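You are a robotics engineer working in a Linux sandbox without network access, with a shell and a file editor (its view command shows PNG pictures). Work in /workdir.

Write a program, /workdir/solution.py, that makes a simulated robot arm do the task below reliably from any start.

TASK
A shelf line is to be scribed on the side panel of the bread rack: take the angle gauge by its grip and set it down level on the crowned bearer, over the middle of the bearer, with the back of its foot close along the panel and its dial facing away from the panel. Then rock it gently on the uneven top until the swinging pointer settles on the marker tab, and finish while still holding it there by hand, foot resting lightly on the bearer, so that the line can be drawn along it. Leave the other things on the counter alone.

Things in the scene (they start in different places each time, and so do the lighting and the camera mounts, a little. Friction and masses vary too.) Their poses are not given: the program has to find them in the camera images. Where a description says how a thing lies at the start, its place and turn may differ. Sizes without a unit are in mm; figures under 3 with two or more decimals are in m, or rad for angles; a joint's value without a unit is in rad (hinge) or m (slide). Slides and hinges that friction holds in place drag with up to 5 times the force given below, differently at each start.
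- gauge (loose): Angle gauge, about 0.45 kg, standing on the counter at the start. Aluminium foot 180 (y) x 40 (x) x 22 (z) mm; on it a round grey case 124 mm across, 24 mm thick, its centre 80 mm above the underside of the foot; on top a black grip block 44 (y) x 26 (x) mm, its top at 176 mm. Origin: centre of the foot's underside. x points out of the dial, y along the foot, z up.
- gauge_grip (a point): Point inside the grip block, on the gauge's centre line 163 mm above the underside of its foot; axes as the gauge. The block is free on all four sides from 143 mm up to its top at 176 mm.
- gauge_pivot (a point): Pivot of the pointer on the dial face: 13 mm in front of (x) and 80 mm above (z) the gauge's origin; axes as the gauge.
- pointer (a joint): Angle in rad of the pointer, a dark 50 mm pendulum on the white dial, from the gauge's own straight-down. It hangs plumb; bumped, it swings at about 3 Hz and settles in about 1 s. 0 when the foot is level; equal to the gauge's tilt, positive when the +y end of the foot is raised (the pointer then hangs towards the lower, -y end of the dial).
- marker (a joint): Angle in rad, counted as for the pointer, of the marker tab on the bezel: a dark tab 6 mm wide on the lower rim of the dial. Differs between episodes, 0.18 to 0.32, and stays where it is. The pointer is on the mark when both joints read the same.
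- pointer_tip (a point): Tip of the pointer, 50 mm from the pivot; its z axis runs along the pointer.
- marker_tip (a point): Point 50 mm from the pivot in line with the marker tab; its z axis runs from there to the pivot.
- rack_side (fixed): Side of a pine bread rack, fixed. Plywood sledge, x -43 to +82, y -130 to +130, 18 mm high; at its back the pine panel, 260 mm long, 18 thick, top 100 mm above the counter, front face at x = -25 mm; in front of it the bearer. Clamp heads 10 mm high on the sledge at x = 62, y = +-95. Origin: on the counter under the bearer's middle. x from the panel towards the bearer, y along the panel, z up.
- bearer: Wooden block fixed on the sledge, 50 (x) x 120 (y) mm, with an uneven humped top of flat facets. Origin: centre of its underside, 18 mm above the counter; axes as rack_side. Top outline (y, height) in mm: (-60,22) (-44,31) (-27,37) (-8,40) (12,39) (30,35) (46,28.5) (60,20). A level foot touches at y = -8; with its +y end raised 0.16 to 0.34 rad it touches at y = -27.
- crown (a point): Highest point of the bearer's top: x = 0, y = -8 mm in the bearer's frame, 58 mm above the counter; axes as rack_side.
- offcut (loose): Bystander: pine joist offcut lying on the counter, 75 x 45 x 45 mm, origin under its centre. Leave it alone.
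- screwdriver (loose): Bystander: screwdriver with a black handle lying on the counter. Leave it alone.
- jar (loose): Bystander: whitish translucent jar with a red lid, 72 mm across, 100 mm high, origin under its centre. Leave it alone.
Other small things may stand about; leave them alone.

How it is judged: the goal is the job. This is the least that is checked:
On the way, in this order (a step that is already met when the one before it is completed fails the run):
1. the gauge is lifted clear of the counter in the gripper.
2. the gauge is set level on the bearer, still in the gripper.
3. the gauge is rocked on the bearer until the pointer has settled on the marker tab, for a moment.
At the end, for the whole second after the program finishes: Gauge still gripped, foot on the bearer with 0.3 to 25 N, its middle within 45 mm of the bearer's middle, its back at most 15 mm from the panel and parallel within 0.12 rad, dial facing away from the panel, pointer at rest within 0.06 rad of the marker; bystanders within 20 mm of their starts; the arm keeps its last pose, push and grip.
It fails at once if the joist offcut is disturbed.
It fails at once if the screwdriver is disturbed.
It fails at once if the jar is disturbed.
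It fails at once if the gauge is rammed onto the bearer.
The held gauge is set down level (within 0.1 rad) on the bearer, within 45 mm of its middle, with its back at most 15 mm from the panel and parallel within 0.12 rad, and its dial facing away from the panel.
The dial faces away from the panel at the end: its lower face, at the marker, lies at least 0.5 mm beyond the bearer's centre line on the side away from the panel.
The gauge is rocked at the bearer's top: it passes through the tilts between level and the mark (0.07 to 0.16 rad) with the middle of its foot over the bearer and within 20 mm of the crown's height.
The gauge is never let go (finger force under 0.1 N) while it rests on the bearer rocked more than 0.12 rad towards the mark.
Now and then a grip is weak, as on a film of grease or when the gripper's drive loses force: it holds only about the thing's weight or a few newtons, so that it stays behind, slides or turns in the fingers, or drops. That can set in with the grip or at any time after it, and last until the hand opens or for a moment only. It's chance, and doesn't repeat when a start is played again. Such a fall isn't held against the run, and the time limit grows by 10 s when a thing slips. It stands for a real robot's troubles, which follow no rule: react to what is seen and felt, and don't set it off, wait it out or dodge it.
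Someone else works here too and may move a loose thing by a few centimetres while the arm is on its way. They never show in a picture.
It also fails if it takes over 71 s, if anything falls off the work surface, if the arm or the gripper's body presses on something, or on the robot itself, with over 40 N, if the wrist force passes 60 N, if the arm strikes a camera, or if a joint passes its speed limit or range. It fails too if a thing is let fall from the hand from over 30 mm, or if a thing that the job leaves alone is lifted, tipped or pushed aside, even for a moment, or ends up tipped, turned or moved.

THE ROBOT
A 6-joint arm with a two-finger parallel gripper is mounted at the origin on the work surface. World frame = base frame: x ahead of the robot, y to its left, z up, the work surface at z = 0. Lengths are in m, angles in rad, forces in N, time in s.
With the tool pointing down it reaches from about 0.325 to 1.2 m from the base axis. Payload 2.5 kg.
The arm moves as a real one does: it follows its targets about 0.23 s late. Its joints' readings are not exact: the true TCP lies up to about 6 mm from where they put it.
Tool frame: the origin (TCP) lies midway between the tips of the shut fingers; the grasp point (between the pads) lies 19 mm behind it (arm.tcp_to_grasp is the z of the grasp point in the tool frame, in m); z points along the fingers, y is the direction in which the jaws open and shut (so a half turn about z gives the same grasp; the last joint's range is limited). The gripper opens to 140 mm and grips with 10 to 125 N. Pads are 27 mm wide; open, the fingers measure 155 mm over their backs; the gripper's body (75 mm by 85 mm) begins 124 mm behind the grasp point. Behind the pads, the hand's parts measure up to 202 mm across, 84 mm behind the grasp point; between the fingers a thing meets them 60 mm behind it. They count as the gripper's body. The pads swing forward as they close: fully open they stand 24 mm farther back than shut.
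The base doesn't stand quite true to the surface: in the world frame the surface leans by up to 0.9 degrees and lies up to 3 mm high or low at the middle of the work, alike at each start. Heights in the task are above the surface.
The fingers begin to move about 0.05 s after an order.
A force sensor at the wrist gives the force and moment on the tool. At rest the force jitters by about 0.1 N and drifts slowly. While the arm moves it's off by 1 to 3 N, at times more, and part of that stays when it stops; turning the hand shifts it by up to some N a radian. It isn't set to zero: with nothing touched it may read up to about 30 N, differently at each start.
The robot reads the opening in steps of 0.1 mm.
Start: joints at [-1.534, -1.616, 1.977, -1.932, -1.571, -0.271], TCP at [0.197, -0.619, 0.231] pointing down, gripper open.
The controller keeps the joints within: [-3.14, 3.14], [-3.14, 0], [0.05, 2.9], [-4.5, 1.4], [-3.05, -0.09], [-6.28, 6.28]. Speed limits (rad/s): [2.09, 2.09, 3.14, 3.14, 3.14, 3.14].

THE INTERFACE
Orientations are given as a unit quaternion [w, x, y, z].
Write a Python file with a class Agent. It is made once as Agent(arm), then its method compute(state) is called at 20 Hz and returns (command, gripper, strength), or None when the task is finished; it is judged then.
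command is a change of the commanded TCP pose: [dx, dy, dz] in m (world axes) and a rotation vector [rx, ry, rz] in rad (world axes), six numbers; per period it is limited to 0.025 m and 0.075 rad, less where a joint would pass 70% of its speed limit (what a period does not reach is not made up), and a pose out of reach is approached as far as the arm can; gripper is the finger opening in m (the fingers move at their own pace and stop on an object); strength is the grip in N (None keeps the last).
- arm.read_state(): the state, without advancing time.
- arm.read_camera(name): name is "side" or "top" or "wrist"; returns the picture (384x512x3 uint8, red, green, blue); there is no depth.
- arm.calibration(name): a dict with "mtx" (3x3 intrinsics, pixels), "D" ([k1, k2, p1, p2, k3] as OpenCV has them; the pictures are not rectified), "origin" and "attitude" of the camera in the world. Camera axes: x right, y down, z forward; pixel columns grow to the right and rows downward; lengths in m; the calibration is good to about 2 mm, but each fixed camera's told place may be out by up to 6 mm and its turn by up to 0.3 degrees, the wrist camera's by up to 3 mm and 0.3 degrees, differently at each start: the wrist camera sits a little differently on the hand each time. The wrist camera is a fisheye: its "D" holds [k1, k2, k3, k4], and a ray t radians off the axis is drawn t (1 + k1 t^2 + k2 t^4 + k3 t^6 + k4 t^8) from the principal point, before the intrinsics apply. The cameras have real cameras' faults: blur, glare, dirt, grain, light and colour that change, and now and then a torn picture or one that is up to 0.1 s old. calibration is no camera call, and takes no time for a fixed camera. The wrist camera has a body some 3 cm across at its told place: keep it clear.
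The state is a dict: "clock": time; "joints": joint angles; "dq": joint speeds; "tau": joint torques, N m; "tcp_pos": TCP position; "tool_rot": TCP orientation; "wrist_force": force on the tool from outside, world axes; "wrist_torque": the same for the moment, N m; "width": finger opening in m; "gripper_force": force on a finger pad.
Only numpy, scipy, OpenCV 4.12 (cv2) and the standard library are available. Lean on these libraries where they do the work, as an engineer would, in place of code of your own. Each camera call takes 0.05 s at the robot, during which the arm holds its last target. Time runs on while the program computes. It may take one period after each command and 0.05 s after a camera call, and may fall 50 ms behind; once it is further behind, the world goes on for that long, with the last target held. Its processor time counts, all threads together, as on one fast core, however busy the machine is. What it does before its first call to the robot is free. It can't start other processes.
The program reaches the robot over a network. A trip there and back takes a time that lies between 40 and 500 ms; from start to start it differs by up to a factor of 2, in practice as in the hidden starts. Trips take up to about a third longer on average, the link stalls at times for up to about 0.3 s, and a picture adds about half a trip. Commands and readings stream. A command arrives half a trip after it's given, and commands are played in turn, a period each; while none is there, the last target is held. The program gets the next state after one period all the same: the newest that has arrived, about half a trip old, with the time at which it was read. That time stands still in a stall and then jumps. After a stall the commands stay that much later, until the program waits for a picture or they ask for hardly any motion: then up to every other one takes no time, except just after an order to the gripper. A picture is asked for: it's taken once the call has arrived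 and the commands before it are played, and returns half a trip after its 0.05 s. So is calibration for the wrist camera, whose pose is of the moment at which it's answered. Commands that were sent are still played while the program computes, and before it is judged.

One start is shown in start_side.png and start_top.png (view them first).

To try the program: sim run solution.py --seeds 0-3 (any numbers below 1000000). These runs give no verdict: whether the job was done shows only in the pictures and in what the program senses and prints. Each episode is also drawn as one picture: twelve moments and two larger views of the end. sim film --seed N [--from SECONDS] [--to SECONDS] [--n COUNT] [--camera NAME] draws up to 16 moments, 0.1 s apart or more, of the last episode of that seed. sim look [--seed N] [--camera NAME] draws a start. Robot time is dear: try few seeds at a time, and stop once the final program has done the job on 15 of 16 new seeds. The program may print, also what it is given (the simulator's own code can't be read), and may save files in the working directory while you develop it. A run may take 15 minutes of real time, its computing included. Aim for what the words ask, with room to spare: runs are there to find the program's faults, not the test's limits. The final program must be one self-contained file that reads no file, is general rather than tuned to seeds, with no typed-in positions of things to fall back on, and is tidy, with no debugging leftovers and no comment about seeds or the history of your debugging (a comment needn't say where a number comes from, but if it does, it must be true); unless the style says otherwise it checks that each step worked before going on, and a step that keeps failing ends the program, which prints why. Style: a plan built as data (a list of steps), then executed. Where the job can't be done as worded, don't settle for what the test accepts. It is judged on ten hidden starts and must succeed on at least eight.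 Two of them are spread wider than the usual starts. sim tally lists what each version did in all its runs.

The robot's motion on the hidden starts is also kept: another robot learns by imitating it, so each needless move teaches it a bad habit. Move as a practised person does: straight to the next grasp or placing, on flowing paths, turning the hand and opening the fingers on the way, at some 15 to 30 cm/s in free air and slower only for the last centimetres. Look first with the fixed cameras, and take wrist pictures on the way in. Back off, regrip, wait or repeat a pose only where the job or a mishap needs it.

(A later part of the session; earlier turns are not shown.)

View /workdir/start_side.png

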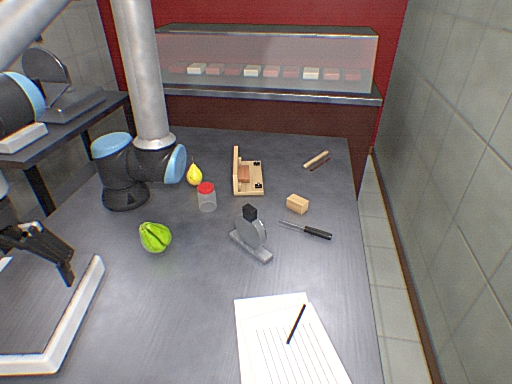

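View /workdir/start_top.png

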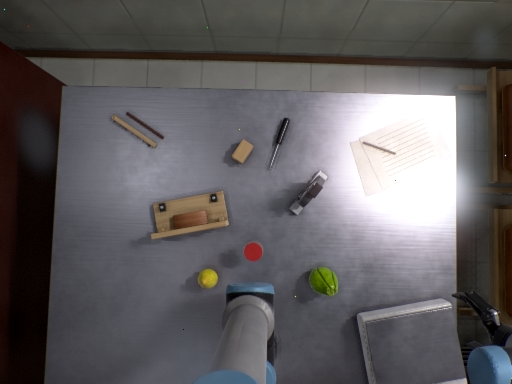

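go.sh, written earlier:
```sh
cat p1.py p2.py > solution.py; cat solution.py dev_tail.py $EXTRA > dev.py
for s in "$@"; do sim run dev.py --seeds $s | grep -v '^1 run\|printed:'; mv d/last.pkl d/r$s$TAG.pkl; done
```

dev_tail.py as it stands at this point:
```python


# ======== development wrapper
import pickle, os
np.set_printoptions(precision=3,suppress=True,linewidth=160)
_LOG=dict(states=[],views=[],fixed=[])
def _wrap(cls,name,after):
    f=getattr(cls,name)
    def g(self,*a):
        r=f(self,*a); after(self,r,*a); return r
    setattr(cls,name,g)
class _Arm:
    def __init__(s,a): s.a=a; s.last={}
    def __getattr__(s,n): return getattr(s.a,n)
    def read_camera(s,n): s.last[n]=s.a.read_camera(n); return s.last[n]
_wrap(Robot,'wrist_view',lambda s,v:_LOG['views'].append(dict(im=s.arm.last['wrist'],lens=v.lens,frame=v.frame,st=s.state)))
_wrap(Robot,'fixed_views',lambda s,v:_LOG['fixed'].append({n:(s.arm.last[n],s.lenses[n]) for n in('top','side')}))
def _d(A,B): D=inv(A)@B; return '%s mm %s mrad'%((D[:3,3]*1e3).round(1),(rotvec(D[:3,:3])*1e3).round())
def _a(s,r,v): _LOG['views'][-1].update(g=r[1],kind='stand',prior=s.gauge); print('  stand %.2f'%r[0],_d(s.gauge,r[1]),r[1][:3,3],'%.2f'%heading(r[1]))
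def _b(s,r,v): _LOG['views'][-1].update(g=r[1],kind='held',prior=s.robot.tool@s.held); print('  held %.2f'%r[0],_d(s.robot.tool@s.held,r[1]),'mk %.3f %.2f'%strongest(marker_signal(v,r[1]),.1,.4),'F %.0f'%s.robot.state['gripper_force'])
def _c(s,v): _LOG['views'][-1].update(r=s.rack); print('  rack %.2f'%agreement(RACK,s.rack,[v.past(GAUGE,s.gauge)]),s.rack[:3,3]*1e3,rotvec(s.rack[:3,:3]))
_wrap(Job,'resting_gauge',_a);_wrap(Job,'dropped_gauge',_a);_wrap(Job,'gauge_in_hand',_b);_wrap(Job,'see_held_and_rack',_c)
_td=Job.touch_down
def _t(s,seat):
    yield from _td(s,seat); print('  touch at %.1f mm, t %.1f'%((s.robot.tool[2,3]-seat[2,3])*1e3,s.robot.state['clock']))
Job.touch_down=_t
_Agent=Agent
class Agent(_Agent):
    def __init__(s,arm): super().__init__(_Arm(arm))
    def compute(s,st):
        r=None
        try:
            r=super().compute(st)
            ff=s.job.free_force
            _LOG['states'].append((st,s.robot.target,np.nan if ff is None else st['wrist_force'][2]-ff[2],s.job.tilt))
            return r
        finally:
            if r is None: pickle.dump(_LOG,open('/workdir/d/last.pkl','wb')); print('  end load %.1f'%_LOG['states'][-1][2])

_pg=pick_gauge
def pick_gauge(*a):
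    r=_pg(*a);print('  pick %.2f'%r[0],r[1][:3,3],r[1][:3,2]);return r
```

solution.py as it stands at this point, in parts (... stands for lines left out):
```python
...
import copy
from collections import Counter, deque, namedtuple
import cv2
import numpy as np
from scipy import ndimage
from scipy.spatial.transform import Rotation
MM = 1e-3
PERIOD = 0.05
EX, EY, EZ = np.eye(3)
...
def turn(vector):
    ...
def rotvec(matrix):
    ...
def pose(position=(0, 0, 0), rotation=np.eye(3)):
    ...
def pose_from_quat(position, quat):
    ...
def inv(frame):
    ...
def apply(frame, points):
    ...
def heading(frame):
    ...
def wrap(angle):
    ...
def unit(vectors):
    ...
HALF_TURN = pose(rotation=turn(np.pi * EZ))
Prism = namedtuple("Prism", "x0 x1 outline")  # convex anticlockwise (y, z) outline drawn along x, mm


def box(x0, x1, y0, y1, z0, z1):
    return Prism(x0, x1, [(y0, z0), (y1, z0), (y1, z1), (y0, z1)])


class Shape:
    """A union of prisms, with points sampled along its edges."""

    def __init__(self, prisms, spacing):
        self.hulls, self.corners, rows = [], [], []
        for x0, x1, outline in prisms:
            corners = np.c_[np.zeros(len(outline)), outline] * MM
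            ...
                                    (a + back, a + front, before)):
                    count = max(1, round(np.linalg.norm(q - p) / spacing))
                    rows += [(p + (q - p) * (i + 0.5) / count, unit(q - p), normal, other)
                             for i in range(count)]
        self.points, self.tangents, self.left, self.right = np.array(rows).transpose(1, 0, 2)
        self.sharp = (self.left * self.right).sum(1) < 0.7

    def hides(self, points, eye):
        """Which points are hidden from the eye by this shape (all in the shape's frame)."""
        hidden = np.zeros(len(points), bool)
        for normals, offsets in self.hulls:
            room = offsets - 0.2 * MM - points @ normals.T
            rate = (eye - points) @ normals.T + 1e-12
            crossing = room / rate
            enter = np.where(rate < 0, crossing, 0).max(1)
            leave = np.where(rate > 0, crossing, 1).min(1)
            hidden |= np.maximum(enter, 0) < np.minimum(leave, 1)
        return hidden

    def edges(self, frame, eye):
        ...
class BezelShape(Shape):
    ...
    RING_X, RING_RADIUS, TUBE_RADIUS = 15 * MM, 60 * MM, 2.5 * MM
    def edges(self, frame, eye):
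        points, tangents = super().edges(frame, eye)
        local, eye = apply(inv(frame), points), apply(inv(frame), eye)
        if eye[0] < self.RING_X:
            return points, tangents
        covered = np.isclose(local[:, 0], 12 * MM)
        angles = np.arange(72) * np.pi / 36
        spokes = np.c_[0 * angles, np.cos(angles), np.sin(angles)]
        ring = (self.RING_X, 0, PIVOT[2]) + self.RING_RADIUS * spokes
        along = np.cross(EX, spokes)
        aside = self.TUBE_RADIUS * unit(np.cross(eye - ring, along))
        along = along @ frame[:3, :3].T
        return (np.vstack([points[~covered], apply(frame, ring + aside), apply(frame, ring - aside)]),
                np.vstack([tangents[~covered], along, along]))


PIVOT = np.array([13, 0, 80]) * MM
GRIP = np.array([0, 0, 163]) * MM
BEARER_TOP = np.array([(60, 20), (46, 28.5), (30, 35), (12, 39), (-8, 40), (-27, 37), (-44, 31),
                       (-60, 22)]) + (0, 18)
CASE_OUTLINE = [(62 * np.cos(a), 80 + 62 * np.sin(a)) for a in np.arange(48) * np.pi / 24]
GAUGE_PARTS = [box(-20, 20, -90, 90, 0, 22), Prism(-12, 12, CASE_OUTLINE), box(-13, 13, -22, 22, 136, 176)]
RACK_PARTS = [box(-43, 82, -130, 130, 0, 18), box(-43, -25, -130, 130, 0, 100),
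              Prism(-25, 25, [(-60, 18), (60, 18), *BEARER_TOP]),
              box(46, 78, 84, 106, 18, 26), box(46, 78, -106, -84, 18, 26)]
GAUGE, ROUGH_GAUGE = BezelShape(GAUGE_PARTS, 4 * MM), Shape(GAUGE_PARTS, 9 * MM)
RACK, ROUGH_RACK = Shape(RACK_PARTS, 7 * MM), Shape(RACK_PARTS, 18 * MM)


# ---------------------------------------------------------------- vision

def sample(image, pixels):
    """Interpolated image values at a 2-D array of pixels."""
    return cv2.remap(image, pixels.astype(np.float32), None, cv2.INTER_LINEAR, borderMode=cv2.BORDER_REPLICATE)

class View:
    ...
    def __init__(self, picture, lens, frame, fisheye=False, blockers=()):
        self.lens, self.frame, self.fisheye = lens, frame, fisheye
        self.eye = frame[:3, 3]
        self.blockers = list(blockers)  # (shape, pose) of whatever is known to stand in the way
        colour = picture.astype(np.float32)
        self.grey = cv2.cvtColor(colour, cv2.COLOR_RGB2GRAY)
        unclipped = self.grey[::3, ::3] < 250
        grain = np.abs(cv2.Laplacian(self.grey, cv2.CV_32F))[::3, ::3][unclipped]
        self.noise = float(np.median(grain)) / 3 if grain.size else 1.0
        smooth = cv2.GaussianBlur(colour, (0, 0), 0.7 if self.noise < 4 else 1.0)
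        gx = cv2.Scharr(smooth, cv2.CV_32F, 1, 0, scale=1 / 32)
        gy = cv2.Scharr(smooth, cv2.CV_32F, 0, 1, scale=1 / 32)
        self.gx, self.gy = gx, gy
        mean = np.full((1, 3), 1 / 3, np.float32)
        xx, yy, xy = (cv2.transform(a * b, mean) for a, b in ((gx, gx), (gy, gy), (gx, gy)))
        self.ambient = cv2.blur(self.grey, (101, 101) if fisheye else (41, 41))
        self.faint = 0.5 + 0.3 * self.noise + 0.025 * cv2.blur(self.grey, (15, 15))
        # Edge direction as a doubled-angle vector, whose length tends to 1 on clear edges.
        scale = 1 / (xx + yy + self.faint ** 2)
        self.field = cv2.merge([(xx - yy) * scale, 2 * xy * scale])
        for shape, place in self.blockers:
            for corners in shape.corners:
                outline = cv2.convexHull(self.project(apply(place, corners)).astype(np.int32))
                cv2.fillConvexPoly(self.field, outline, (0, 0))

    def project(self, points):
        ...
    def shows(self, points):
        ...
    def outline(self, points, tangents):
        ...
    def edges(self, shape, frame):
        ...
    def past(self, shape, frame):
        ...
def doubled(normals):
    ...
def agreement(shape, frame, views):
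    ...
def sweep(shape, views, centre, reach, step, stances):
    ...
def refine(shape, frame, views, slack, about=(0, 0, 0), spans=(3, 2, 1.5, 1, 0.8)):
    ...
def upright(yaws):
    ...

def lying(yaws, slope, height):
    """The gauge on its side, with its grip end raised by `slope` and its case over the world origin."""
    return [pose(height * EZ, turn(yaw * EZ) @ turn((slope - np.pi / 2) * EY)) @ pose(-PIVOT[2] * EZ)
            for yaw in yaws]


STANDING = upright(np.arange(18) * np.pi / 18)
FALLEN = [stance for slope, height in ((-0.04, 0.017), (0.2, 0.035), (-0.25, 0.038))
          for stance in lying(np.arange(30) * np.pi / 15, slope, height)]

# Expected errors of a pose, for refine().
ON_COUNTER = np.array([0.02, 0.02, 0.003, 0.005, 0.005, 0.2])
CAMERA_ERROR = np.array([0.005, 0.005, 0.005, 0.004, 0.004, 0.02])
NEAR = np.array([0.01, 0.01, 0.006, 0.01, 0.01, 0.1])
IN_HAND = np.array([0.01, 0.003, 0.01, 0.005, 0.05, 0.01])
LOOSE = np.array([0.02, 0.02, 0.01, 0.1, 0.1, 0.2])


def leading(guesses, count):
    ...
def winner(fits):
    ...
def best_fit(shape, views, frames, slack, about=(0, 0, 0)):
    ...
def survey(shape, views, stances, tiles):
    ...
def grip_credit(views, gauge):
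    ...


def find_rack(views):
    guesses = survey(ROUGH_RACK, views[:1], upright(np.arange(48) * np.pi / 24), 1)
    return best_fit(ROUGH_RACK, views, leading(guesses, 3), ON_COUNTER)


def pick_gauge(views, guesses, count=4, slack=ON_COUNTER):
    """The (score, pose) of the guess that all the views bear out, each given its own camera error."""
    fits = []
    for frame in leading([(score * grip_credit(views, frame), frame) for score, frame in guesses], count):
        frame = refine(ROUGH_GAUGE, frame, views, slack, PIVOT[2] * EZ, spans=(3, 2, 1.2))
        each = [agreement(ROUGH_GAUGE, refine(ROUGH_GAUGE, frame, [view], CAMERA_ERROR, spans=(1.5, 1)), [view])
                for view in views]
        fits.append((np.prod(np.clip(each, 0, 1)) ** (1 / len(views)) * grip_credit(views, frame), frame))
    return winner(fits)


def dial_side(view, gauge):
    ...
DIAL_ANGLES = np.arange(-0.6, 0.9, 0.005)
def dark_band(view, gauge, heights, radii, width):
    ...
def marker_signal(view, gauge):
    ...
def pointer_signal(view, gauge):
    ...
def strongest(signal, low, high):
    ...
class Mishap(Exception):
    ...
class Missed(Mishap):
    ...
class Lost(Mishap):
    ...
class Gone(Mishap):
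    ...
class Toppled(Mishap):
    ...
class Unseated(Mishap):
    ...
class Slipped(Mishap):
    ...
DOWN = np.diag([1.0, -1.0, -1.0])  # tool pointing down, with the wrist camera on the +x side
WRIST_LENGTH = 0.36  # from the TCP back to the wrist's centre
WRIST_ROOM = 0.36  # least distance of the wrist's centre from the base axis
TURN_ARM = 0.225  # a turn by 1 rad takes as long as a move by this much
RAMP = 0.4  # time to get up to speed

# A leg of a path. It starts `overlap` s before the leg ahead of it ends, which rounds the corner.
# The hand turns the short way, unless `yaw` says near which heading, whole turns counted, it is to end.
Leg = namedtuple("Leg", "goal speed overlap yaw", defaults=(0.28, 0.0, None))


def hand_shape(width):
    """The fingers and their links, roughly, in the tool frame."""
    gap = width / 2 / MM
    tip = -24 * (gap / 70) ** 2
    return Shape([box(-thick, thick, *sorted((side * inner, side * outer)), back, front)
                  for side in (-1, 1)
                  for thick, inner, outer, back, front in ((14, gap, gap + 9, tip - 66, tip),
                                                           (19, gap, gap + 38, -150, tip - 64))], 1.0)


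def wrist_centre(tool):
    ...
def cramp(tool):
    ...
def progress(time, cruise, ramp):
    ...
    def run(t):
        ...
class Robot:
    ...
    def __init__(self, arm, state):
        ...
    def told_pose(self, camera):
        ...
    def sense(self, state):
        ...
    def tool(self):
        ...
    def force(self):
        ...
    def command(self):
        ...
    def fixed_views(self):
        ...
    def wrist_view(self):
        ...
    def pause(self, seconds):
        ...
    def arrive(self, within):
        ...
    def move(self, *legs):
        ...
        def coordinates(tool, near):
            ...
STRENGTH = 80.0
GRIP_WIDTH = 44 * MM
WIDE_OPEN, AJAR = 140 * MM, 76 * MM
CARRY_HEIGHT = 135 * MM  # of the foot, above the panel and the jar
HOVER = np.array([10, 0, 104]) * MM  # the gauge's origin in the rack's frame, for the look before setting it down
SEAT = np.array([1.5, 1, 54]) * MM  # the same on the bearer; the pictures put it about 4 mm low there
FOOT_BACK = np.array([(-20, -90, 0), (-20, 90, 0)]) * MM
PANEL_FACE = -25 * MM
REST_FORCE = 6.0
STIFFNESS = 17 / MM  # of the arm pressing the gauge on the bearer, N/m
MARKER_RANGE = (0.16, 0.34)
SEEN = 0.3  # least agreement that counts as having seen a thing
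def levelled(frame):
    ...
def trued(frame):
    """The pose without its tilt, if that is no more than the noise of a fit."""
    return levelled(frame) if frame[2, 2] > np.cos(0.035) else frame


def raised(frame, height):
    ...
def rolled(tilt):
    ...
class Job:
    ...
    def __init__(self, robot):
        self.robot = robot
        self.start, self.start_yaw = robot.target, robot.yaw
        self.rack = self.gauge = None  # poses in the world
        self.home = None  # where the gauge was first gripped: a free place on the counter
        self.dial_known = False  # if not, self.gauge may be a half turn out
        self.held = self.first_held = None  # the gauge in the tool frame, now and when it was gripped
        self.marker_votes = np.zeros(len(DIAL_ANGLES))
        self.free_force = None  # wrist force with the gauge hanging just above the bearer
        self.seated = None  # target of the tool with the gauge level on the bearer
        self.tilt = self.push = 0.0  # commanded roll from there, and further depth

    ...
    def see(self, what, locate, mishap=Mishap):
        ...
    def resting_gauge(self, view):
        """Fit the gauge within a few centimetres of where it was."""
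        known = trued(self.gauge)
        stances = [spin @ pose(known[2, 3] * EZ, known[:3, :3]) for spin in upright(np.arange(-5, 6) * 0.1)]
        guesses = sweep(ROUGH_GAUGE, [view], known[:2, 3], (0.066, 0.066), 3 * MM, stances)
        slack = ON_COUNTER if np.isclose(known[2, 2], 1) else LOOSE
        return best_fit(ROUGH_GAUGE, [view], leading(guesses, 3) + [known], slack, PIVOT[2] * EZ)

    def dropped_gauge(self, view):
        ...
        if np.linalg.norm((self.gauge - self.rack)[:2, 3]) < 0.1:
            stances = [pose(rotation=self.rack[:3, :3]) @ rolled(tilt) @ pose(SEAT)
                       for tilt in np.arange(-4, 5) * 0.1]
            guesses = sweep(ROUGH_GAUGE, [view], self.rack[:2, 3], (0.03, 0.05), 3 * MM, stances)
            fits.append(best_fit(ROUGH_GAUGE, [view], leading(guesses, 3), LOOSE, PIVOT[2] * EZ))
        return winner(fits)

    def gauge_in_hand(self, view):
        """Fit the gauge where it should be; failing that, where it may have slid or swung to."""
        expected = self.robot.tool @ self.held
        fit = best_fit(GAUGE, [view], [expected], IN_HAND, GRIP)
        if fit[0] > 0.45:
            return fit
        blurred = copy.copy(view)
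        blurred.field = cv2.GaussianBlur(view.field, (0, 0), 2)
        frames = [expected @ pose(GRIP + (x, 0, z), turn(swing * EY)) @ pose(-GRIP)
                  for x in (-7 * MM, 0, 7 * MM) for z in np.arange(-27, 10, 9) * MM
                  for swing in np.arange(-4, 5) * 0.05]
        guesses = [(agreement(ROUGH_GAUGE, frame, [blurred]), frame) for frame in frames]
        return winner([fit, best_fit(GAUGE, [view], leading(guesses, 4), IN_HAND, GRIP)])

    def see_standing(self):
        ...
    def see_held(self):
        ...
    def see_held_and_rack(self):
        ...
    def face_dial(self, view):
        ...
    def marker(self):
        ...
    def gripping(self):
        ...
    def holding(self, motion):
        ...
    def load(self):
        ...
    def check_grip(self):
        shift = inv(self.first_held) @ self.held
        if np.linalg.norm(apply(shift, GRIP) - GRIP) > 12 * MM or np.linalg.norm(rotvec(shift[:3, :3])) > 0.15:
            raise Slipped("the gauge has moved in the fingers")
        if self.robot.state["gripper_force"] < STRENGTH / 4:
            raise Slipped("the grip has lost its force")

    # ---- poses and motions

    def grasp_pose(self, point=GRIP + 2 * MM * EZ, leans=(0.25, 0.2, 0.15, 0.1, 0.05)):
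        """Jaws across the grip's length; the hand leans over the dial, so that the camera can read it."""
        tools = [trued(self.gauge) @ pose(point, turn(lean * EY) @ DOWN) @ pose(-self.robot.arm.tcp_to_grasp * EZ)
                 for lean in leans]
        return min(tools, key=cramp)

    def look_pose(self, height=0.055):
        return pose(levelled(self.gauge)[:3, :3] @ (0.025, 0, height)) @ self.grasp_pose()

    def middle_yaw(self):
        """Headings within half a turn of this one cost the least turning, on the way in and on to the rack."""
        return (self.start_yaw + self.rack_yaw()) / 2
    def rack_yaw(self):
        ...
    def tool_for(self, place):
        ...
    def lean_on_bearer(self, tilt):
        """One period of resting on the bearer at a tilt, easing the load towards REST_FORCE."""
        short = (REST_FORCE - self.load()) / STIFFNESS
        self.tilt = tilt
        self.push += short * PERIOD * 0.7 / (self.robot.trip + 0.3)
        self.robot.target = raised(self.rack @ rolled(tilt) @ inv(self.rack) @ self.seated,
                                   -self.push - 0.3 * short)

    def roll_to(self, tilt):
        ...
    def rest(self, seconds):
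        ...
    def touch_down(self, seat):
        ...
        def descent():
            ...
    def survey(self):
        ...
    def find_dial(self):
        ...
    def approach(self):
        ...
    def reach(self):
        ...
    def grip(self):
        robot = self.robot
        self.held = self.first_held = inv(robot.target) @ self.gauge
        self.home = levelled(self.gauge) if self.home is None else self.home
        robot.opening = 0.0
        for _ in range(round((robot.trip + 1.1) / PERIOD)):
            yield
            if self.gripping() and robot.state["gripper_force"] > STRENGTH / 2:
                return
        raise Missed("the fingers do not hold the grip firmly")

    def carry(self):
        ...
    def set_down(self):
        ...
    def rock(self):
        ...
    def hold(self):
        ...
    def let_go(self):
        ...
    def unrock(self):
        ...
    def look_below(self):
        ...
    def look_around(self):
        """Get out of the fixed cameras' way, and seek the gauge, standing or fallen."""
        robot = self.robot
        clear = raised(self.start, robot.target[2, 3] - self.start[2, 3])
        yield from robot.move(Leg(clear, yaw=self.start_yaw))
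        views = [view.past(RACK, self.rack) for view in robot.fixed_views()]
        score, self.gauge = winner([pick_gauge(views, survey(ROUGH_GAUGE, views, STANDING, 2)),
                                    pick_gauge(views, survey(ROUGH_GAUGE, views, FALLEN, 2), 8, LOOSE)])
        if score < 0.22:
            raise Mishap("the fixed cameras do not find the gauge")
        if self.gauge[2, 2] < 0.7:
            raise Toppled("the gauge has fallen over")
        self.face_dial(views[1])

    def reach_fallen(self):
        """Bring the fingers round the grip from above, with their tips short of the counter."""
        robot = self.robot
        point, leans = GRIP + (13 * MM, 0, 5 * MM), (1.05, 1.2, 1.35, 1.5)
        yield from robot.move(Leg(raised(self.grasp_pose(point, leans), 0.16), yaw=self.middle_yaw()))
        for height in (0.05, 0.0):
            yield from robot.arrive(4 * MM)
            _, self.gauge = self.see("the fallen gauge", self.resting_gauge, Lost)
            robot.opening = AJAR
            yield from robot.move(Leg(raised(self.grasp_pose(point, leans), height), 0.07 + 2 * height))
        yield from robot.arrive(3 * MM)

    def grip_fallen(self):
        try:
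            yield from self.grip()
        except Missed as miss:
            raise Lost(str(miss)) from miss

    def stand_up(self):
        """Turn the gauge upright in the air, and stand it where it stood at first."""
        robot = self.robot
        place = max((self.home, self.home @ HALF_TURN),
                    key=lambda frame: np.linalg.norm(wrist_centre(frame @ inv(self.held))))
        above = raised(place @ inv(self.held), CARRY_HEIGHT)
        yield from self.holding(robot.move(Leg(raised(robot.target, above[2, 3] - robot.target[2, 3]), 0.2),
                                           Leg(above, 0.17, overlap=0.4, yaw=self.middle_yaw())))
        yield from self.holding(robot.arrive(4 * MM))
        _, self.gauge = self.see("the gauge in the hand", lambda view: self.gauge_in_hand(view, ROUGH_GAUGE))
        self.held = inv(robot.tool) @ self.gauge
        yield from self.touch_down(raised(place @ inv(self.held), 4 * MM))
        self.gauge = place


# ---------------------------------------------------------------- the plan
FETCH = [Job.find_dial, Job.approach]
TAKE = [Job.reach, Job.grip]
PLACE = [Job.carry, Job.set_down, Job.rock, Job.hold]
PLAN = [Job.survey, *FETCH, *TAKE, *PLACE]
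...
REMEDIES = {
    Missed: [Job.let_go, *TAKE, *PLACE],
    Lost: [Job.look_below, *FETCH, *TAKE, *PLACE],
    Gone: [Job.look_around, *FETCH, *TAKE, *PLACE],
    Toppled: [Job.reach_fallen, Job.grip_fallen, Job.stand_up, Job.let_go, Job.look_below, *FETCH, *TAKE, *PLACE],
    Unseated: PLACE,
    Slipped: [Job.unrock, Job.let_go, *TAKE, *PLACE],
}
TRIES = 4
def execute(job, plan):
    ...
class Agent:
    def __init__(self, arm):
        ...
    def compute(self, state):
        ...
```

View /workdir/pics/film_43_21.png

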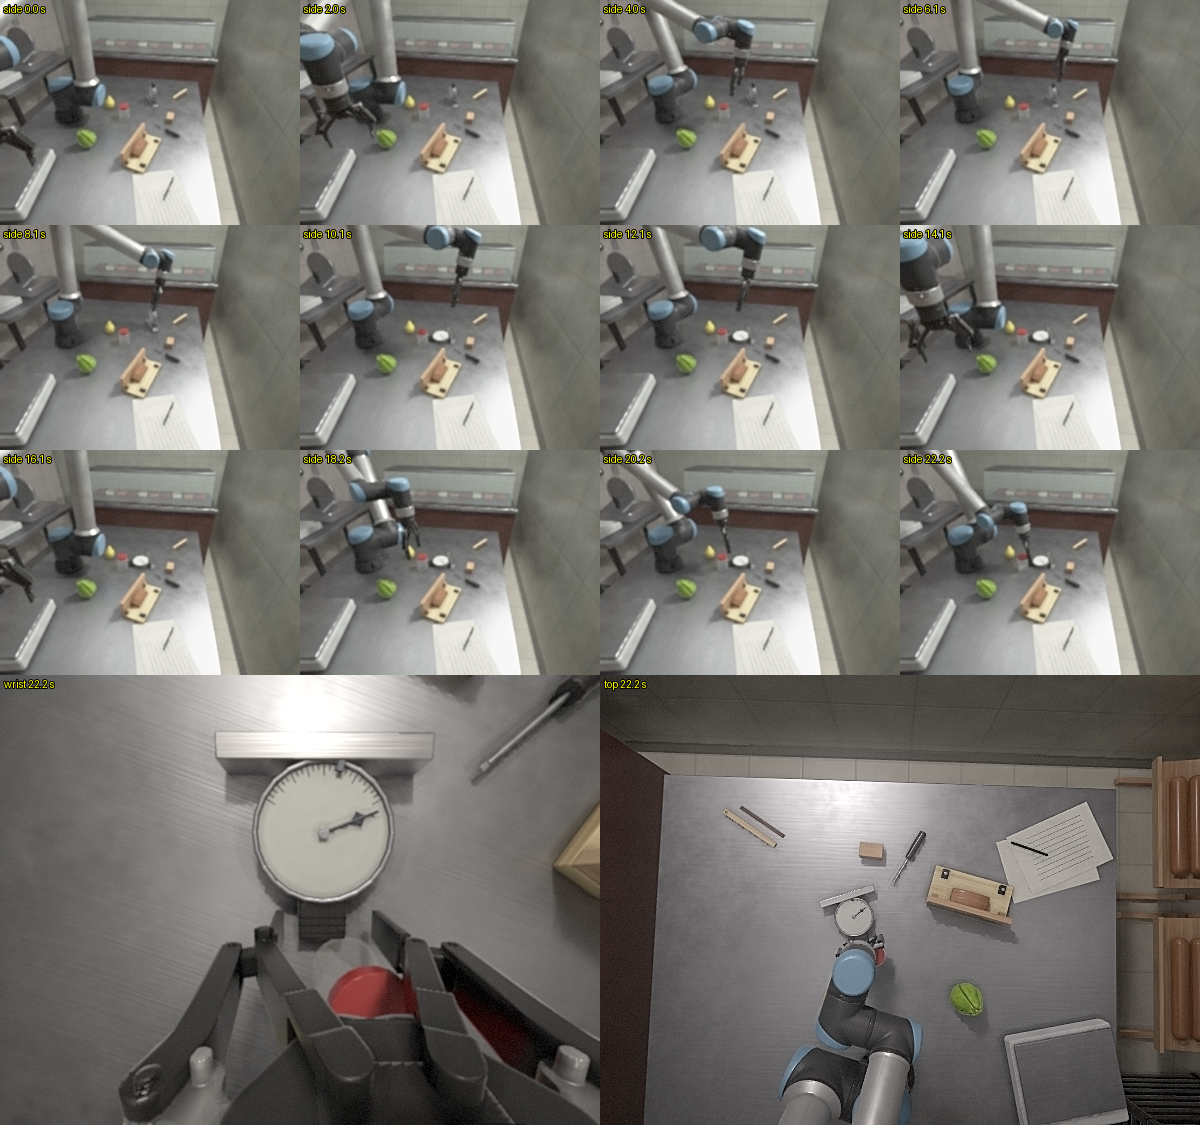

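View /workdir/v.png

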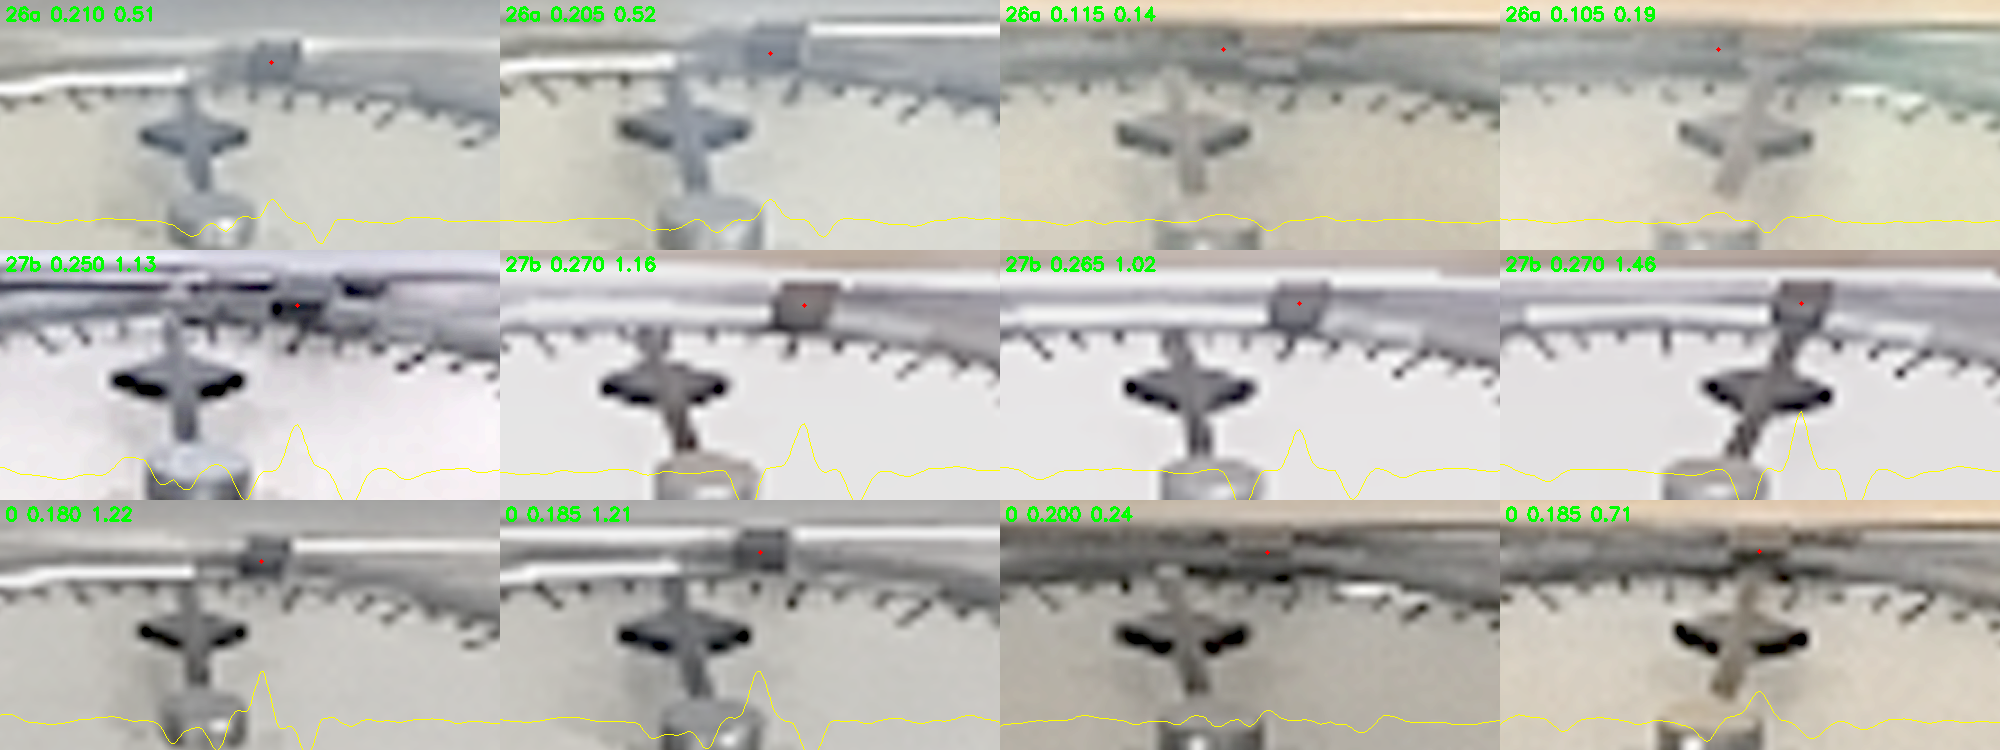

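```bash
cd /workdir; cat > t5.py <<'E'
import pickle
from solution import *
for s in '0 18 20 21 22 23 24 25 26a 27b'.split():
    D=pickle.load(open('d/r%s.pkl'%s,'rb'));L=D['states'];R=[w for w in D['views'] if 'r' in w]
    r=R[0]['r'];i0=next(i for i,l in enumerate(L) if l[3]>0);i1=max(i for i,l in enumerate(L) if l[0]['clock']<R[1]['st']['clock'])
    a,b=L[i0+4],L[i1];z=lambda l:(l[1][2,3]-(r@rolled(l[3])@inv(r)@L[i0-1][1])[2,3])*1e3
    h=inv(pose_from_quat(R[1]['st']['tcp_pos'],R[1]['st']['tool_rot']))@R[1]['g']
    F=[l[2] for l in L[i0:i1]]
    print(s,'lever %.1f  held y %.1f grip y %.1f  F %.1f..%.1f'%((z(b)-z(a))/b[3],h[1,3]*1e3,apply(h,GRIP)[1]*1e3,min(F),max(F)))
E
python3 t5.py
```

```text
0 lever 0.7  held y 1.0 grip y 2.3  F 3.8..9.3
18 lever -0.3  held y 2.0 grip y 2.9  F 4.1..7.7
20 lever 0.9  held y 1.4 grip y 1.1  F 2.6..9.7
21 lever -0.5  held y 2.9 grip y 2.1  F 4.5..6.8
22 lever -0.3  held y 2.9 grip y 2.2  F 3.2..7.7
23 lever 0.6  held y 1.3 grip y 2.2  F 2.0..9.5
24 lever 3.4  held y -1.1 grip y -1.1  F 4.0..13.1
25 lever 2.3  held y -1.2 grip y -1.3  F 2.8..12.6
26a lever 1.2  held y -0.6 grip y 1.0  F 5.1..9.7
27b lever -1.5  held y 5.4 grip y 4.0  F 3.3..6.8
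```

```bash
cd /workdir; cat > ed.py <<'E'
class F:
    def __init__(f,n): f.n=n; f.s=open(n).read()
    def between(f,a,b,new):
        i=f.s.index(a);j=f.s.index(b,i) if b else len(f.s);f.s=f.s[:i]+new+f.s[j:]
    def rep(f,a,b):
        assert a in f.s,a
        f.s=f.s.replace(a,b)
    def save(f): open(f.n,'w').write(f.s)
E
python3 - <<'E'
from ed import F
f=F('p1.py')
f.rep('''    def hides(self''','''    def distance(self, points):
        """At least how far the nearest of the points (in the shape's frame) is from the shape."""
        return min((points @ normals.T - offsets).max(1).min() for normals, offsets in self.hulls)

    def hides(self''')
f.rep('''Shape(RACK_PARTS, 18 * MM)
''','''Shape(RACK_PARTS, 18 * MM)
JAR = Shape([Prism(0, 100, circle(38, 0, 12))], 1.0)  # its x axis points up
''')
f.rep('''class Shape:''','''def circle(radius, z, sides):
    return [(radius * np.cos(angle), z + radius * np.sin(angle)) for angle in np.arange(sides) * 2 * np.pi / sides]


class Shape:''')
f.between("CASE_OUTLINE =","GAUGE_PARTS","");f.rep("CASE_OUTLINE","circle(62, 80, 48)")
f.rep('''def pick_gauge''','''def find_jar(view):
    """The jar's pose, from the reddest lid-sized patch at the height of its lid."""
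    plane = np.stack(np.meshgrid(np.arange(0.25, 0.85, 0.004), np.arange(-0.45, 0.45, 0.004), [0.1]), -1)[:, :, 0]
    red, green, blue = cv2.split(sample(view.colour, view.project(plane)))
    redness = cv2.blur((red - green - np.abs(green - blue)) / (red + 40), (15, 15))
    return pose(plane.reshape(-1, 3)[redness.argmax()] * (1, 1, 0), turn(-np.pi / 2 * EY))


def pick_gauge''')
f.rep("        colour = picture","        self.colour = colour = picture")
f.rep("((-0.04, 0.017), (0.2","((FLAT_SLOPE, 0.017), (0.2")
f.rep("STANDING = ","FLAT_SLOPE = -0.04  # of the gauge lying on the counter, where its foot props it up\nSTANDING = ")
f.rep("CAMERA_ERROR =","FLAT_ON_COUNTER = ON_COUNTER[[2, 1, 0, 5, 4, 3]]\nCAMERA_ERROR =")
f.save()
f=F('p2.py')
f.rep("def hand_shape(width):","def hand_shape(width, spacing=1.0):");f.rep("tip - 64))], 1.0)\n",'''tip - 64))], spacing)


# The gripper's body, the wrist camera and the wrist, roughly, in the tool frame.
HAND_BODY = Shape([box(-38, 38, -62, 62, -250, -143), box(38, 86, -40, 0, -245, -205),
                   box(-55, 55, -55, 55, -420, -250)], 20 * MM)
''')
f.rep('''    """The pose without its tilt, if that is no more than the noise of a fit."""
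    return levelled(frame) if frame[2, 2] > np.cos(0.035) else frame
''','''    """A gauge's pose, snapped to standing or lying flat if it nearly is, and its slack for a fit."""
    if frame[2, 2] > np.cos(0.035):
        return levelled(frame), ON_COUNTER
    case = apply(frame, PIVOT[2] * EZ)
    if frame[2, 0] > np.cos(0.2) and case[2] < 0.025 and frame[2, 2] < 0.07:
        return pose(case) @ lying([heading(frame)], FLAT_SLOPE, 0.0)[0], FLAT_ON_COUNTER
    return frame, LOOSE
''')
f.rep("known = trued(self.gauge)","known, slack = trued(self.gauge)")
f.rep("        slack = ON_COUNTER if np.isclose(known[2, 2], 1) else LOOSE\n","")
f.between("    def grasp_pose","    def look_pose",'''    def grasp_at(self, point, lean):
        """The tool pose with the jaws across the grip's length, leaning towards the gauge's +x side."""
        return trued(self.gauge)[0] @ pose(point, turn(lean * EY) @ DOWN) @ pose(-self.robot.arm.tcp_to_grasp * EZ)

    def grasp_pose(self):
        """The hand leans over the dial as far as it has room, so that the camera can read it."""
        return min((self.grasp_at(GRIP + 2 * MM * EZ, lean) for lean in (0.25, 0.2, 0.15, 0.1, 0.05)), key=cramp)

    def clearance(self, tool):
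        """How far the half-open hand stays from the tall things on the counter."""
        points = np.vstack([hand_shape(AJAR, 10 * MM).points, HAND_BODY.points])
        return min(shape.distance(apply(inv(frame) @ tool, points))
                   for shape, frame in ((RACK, self.rack), (JAR, self.jar)))

    def fallen_grasp_pose(self):
        """From above, with the fingertips short of the counter."""
        tools = [self.grasp_at(GRIP + (14 * MM, 0, 3 * MM), lean) for lean in (1.15, 1.3, 1.45, 1.6)]
        tool = min(tools, key=lambda tool: (max(0, 15 * MM - self.clearance(tool)), cramp(tool)))
        if self.clearance(tool) < 3 * MM:
            raise Mishap("the fallen gauge's grip is too close to the rack or the jar")
        return tool

''')
f.rep("self.rack = self.gauge = None","self.rack = self.gauge = self.jar = None")
f.rep('''        if self.gauge[2, 2] < 0.7:
''','''        if self.gauge[2, 2] < 0.7:
            self.jar = find_jar(views[0])
''')
f.between("    def reach_fallen","    def grip_fallen",'''    def reach_fallen(self):
        robot = self.robot
        yield from robot.move(Leg(raised(self.fallen_grasp_pose(), 0.13), yaw=self.middle_yaw()))
        yield from robot.arrive(4 * MM)
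        _, self.gauge = self.see("the fallen gauge", self.resting_gauge, Lost)
        tool = self.fallen_grasp_pose()
        robot.opening = AJAR
        yield from robot.move(Leg(raised(tool, 0.12), 0.15), Leg(raised(tool, 0.015), 0.15, overlap=0.3),
                              Leg(tool, 0.03, overlap=0.4))
        yield from robot.arrive(3 * MM)

''')
f.between("    def stand_up","        above = raised(place",'''    def stand_up(self):
        """Turn the gauge upright in the air, and stand it where it stood at first or where it lay."""
        def merit(place):
            tool = place @ inv(self.held)
            return min(self.clearance(tool), 20 * MM), unit(place[:2, 3]) @ -tool[:2, 2]

        robot = self.robot
        lay = pose((*apply(self.gauge, 0.025 * EZ)[:2], self.home[2, 3]), levelled(self.gauge)[:3, :3])
        free = [self.home, lay] if self.gauge[2, 3] < 0.027 else [self.home]
        place = max((spot @ spin for spot in free for spin in (np.eye(4), HALF_TURN)), key=merit)
''')
f.rep("def gauge_in_hand(self, view):","def gauge_in_hand(self, view, shape=GAUGE):")
f.rep("fit = best_fit(GAUGE, [view], [expected]","fit = best_fit(shape, [view], [expected]")
f.rep("[fit, best_fit(GAUGE, [view]","[fit, best_fit(shape, [view]")
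f.rep("if fit[0] > 0.45:\n            return fit","if fit[0] > 0.5:\n            return fit")
f.rep('''        self.home = levelled''','''        self.held[1, 3] = 0.0  # the jaws centre it
        self.home = levelled''')
f.rep('''        self.robot.target = raised(self.rack @ rolled(tilt) @ inv(self.rack) @ self.seated,
                                   -self.push - 0.3 * short)''','''        # A gauge that looks off centre between the jaws mostly shows the error of the camera's mount.
        rack = self.rack @ pose(0.7 * self.held[1, 3] * EY)
        self.robot.target = raised(rack @ rolled(tilt) @ inv(rack) @ self.seated, -self.push - 0.3 * short)''')
f.rep("np.linalg.norm(apply(shift, GRIP) - GRIP) > 12","np.linalg.norm((apply(shift, GRIP) - GRIP)[::2]) > 12")
f.save()
f=F('dev_tail.py');f.rep("def _b(s,r,v):","def _b(s,r,v,*_):");f.save()
E
cat p1.py p2.py > solution.py; python3 - <<'E'
from solution import *
import pickle
for s in range(20):
    im,c=pickle.load(open('d/s%d.pkl'%s,'rb'))['top'];print(find_jar(View(im,c,pose_from_quat(c['origin'],c['attitude'])))[:2,3].round(3),end=' ')
E
EXTRA=inj_drop.py TAG=c bash go.sh 21 22 25
```

```text
[ 0.402 -0.038] [ 0.394 -0.034] [0.386 0.018] [0.37  0.034] [ 0.406 -0.002] [0.37  0.038] [0.382 0.042] [ 0.37  -0.014] [0.418 0.05 ] [ 0.402 -0.01 ] [ 0.378 -0.046] [ 0.346 -0.026] [ 0.386 -0.014] [ 0.398 -0.03 ] [0.382 0.034] [ 0.39  -0.026] [0.35  0.022] [ 0.398 -0.086] [0.438 0.01 ] [0.414 0.018] seed 21: ran (16.6 s, 0.75 s of it while the program computed)
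  peaks (forces smoothed over 0.04 s; joint_speed as a share of its limit): {'wrist_N': 11.38, 'joint_speed': 0.32}
      pick 0.37 [ 0.558  0.296 -0.001] [0.003 0.002 1.   ]
      stand 0.63 [-4.3  0.2 -4.9] mm [ -3. -12.  45.] mrad [ 0.554  0.295 -0.006] 0.42
      stand 0.60 [-0.6 -0.9  1.2] mm [ 0.  5. -0.] mrad [ 0.554  0.293 -0.007] 0.42
      INJECT 8.4583
    carry: the gauge has left the fingers
      stand 0.22 [-16.7   3.8   0.7] mm [  0.  -2. -66.] mrad [0.544 0.166 0.001] 0.20
    look_below: the gauge does not stand under the hand
      pick 0.16 [ 0.72  -0.062 -0.012] [-0.008 -0.016  1.   ]
      pick 0.53 [0.577 0.152 0.009] [-0.93  -0.367 -0.016]
    look_around: the gauge has fallen over
    reach_fallen: the fallen gauge's grip is too close to the rack or the jar
    reach_fallen: the fallen gauge's grip is too close to the rack or the jar
    reach_fallen: the fallen gauge's grip is too close to the rack or the jar
    reach_fallen: the fallen gauge's grip is too close to the rack or the jar
    giving up: reach_fallen has failed 4 times
      end load nan
seed 21 drawn, picture: /workdir/pics/film_44_21.png
seed 22: ran (32.43 s, 0.75 s of it while the program computed)
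  peaks (forces smoothed over 0.04 s; joint_speed as a share of its limit): {'wrist_N': 10.66, 'joint_speed': 0.31}
      pick 0.43 [ 0.512 -0.131  0.003] [-0.006 -0.     1.   ]
      stand 0.61 [ 4.6  0.7 -7.8] mm [ -1.   3. -11.] mrad [ 0.516 -0.128 -0.005] 0.58
      stand 0.58 [-1.  -0.5  1.3] mm [ 1.  6. -7.] mrad [ 0.515 -0.13  -0.006] 0.58
    carry: the gauge has left the fingers
      stand 0.63 [-2.  -1.8 -6.9] mm [-3.  8.  5.] mrad [ 0.515 -0.132 -0.007] 0.59
      stand 0.60 [ 1.6 -0.3 -1. ] mm [ -1. -12. -19.] mrad [ 0.516 -0.131 -0.008] 0.57
      stand 0.59 [ 0.5 -0.   2.7] mm [  2.   2. -12.] mrad [ 0.517 -0.131 -0.006] 0.57
      INJECT 14.475
    carry: the gauge has left the fingers
      stand 0.59 [-39.8   7.7  -4.9] mm [ 1.  2. 82.] mrad [ 0.528  0.035 -0.005] 0.44
      stand 0.60 [-0.1 -0.5 -1.9] mm [-2. -5. 15.] mrad [ 0.528  0.034 -0.007] 0.45
      stand 0.59 [0.3 0.  2. ] mm [ 3.  3. -5.] mrad [ 0.529  0.034 -0.006] 0.45
      held 0.64 [-0.  -2.6 -0.6] mm [ 4. -2. -4.] mrad mk 0.235 1.53 F 82
      rack 0.76 [615.448 248.938  -1.738] [-0.003 -0.002  0.097]
      touch at -1.3 mm, t 27.6
      held 0.65 [ 0.3 -0.2  0.7] mm [ 2.  1. -2.] mrad mk 0.225 1.29 F 82
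      rack 0.74 [615.463 248.825  -1.194] [0.002 0.    0.093]
    pointer 0.210 rad, marker 0.230 rad, back 6.8 to 7.1 mm from the panel
    holding, with 6.2 N on the bearer
      end load 6.2
seed 22 drawn, picture: /workdir/pics/film_45_22.png
seed 25: ran (17.15 s, 0.83 s of it while the program computed)
  peaks (forces smoothed over 0.04 s; joint_speed as a share of its limit): {'wrist_N': 6.75, 'joint_speed': 0.54}
      pick 0.50 [0.527 0.187 0.006] [-0.003 -0.     1.   ]
      stand 0.63 [-7.4 -3.7 -6.1] mm [1. 1. 0.] mrad [ 0.53   0.195 -0.   ] -2.37
      stand 0.63 [1.8 1.  1.9] mm [-3. 11. -2.] mrad [ 0.533  0.196 -0.005] -2.40
      INJECT 8.5667
    carry: the gauge has left the fingers
      stand 0.23 [-49.   48.    3.7] mm [  -0.    3. 2394.] mrad [0.55  0.059 0.004] 0.97
    look_below: the gauge does not stand under the hand
      pick 0.22 [ 0.752 -0.13   0.002] [-0.002  0.018  1.   ]
      pick 0.53 [0.547 0.047 0.029] [-0.572 -0.816 -0.083]
    look_around: the gauge has fallen over
    reach_fallen: the fallen gauge's grip is too close to the rack or the jar
    reach_fallen: the fallen gauge's grip is too close to the rack or the jar
    reach_fallen: the fallen gauge's grip is too close to the rack or the jar
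    reach_fallen: the fallen gauge's grip is too close to the rack or the jar
    giving up: reach_fallen has failed 4 times
      end load nan
seed 25 drawn, picture: /workdir/pics/film_46_25.png
```

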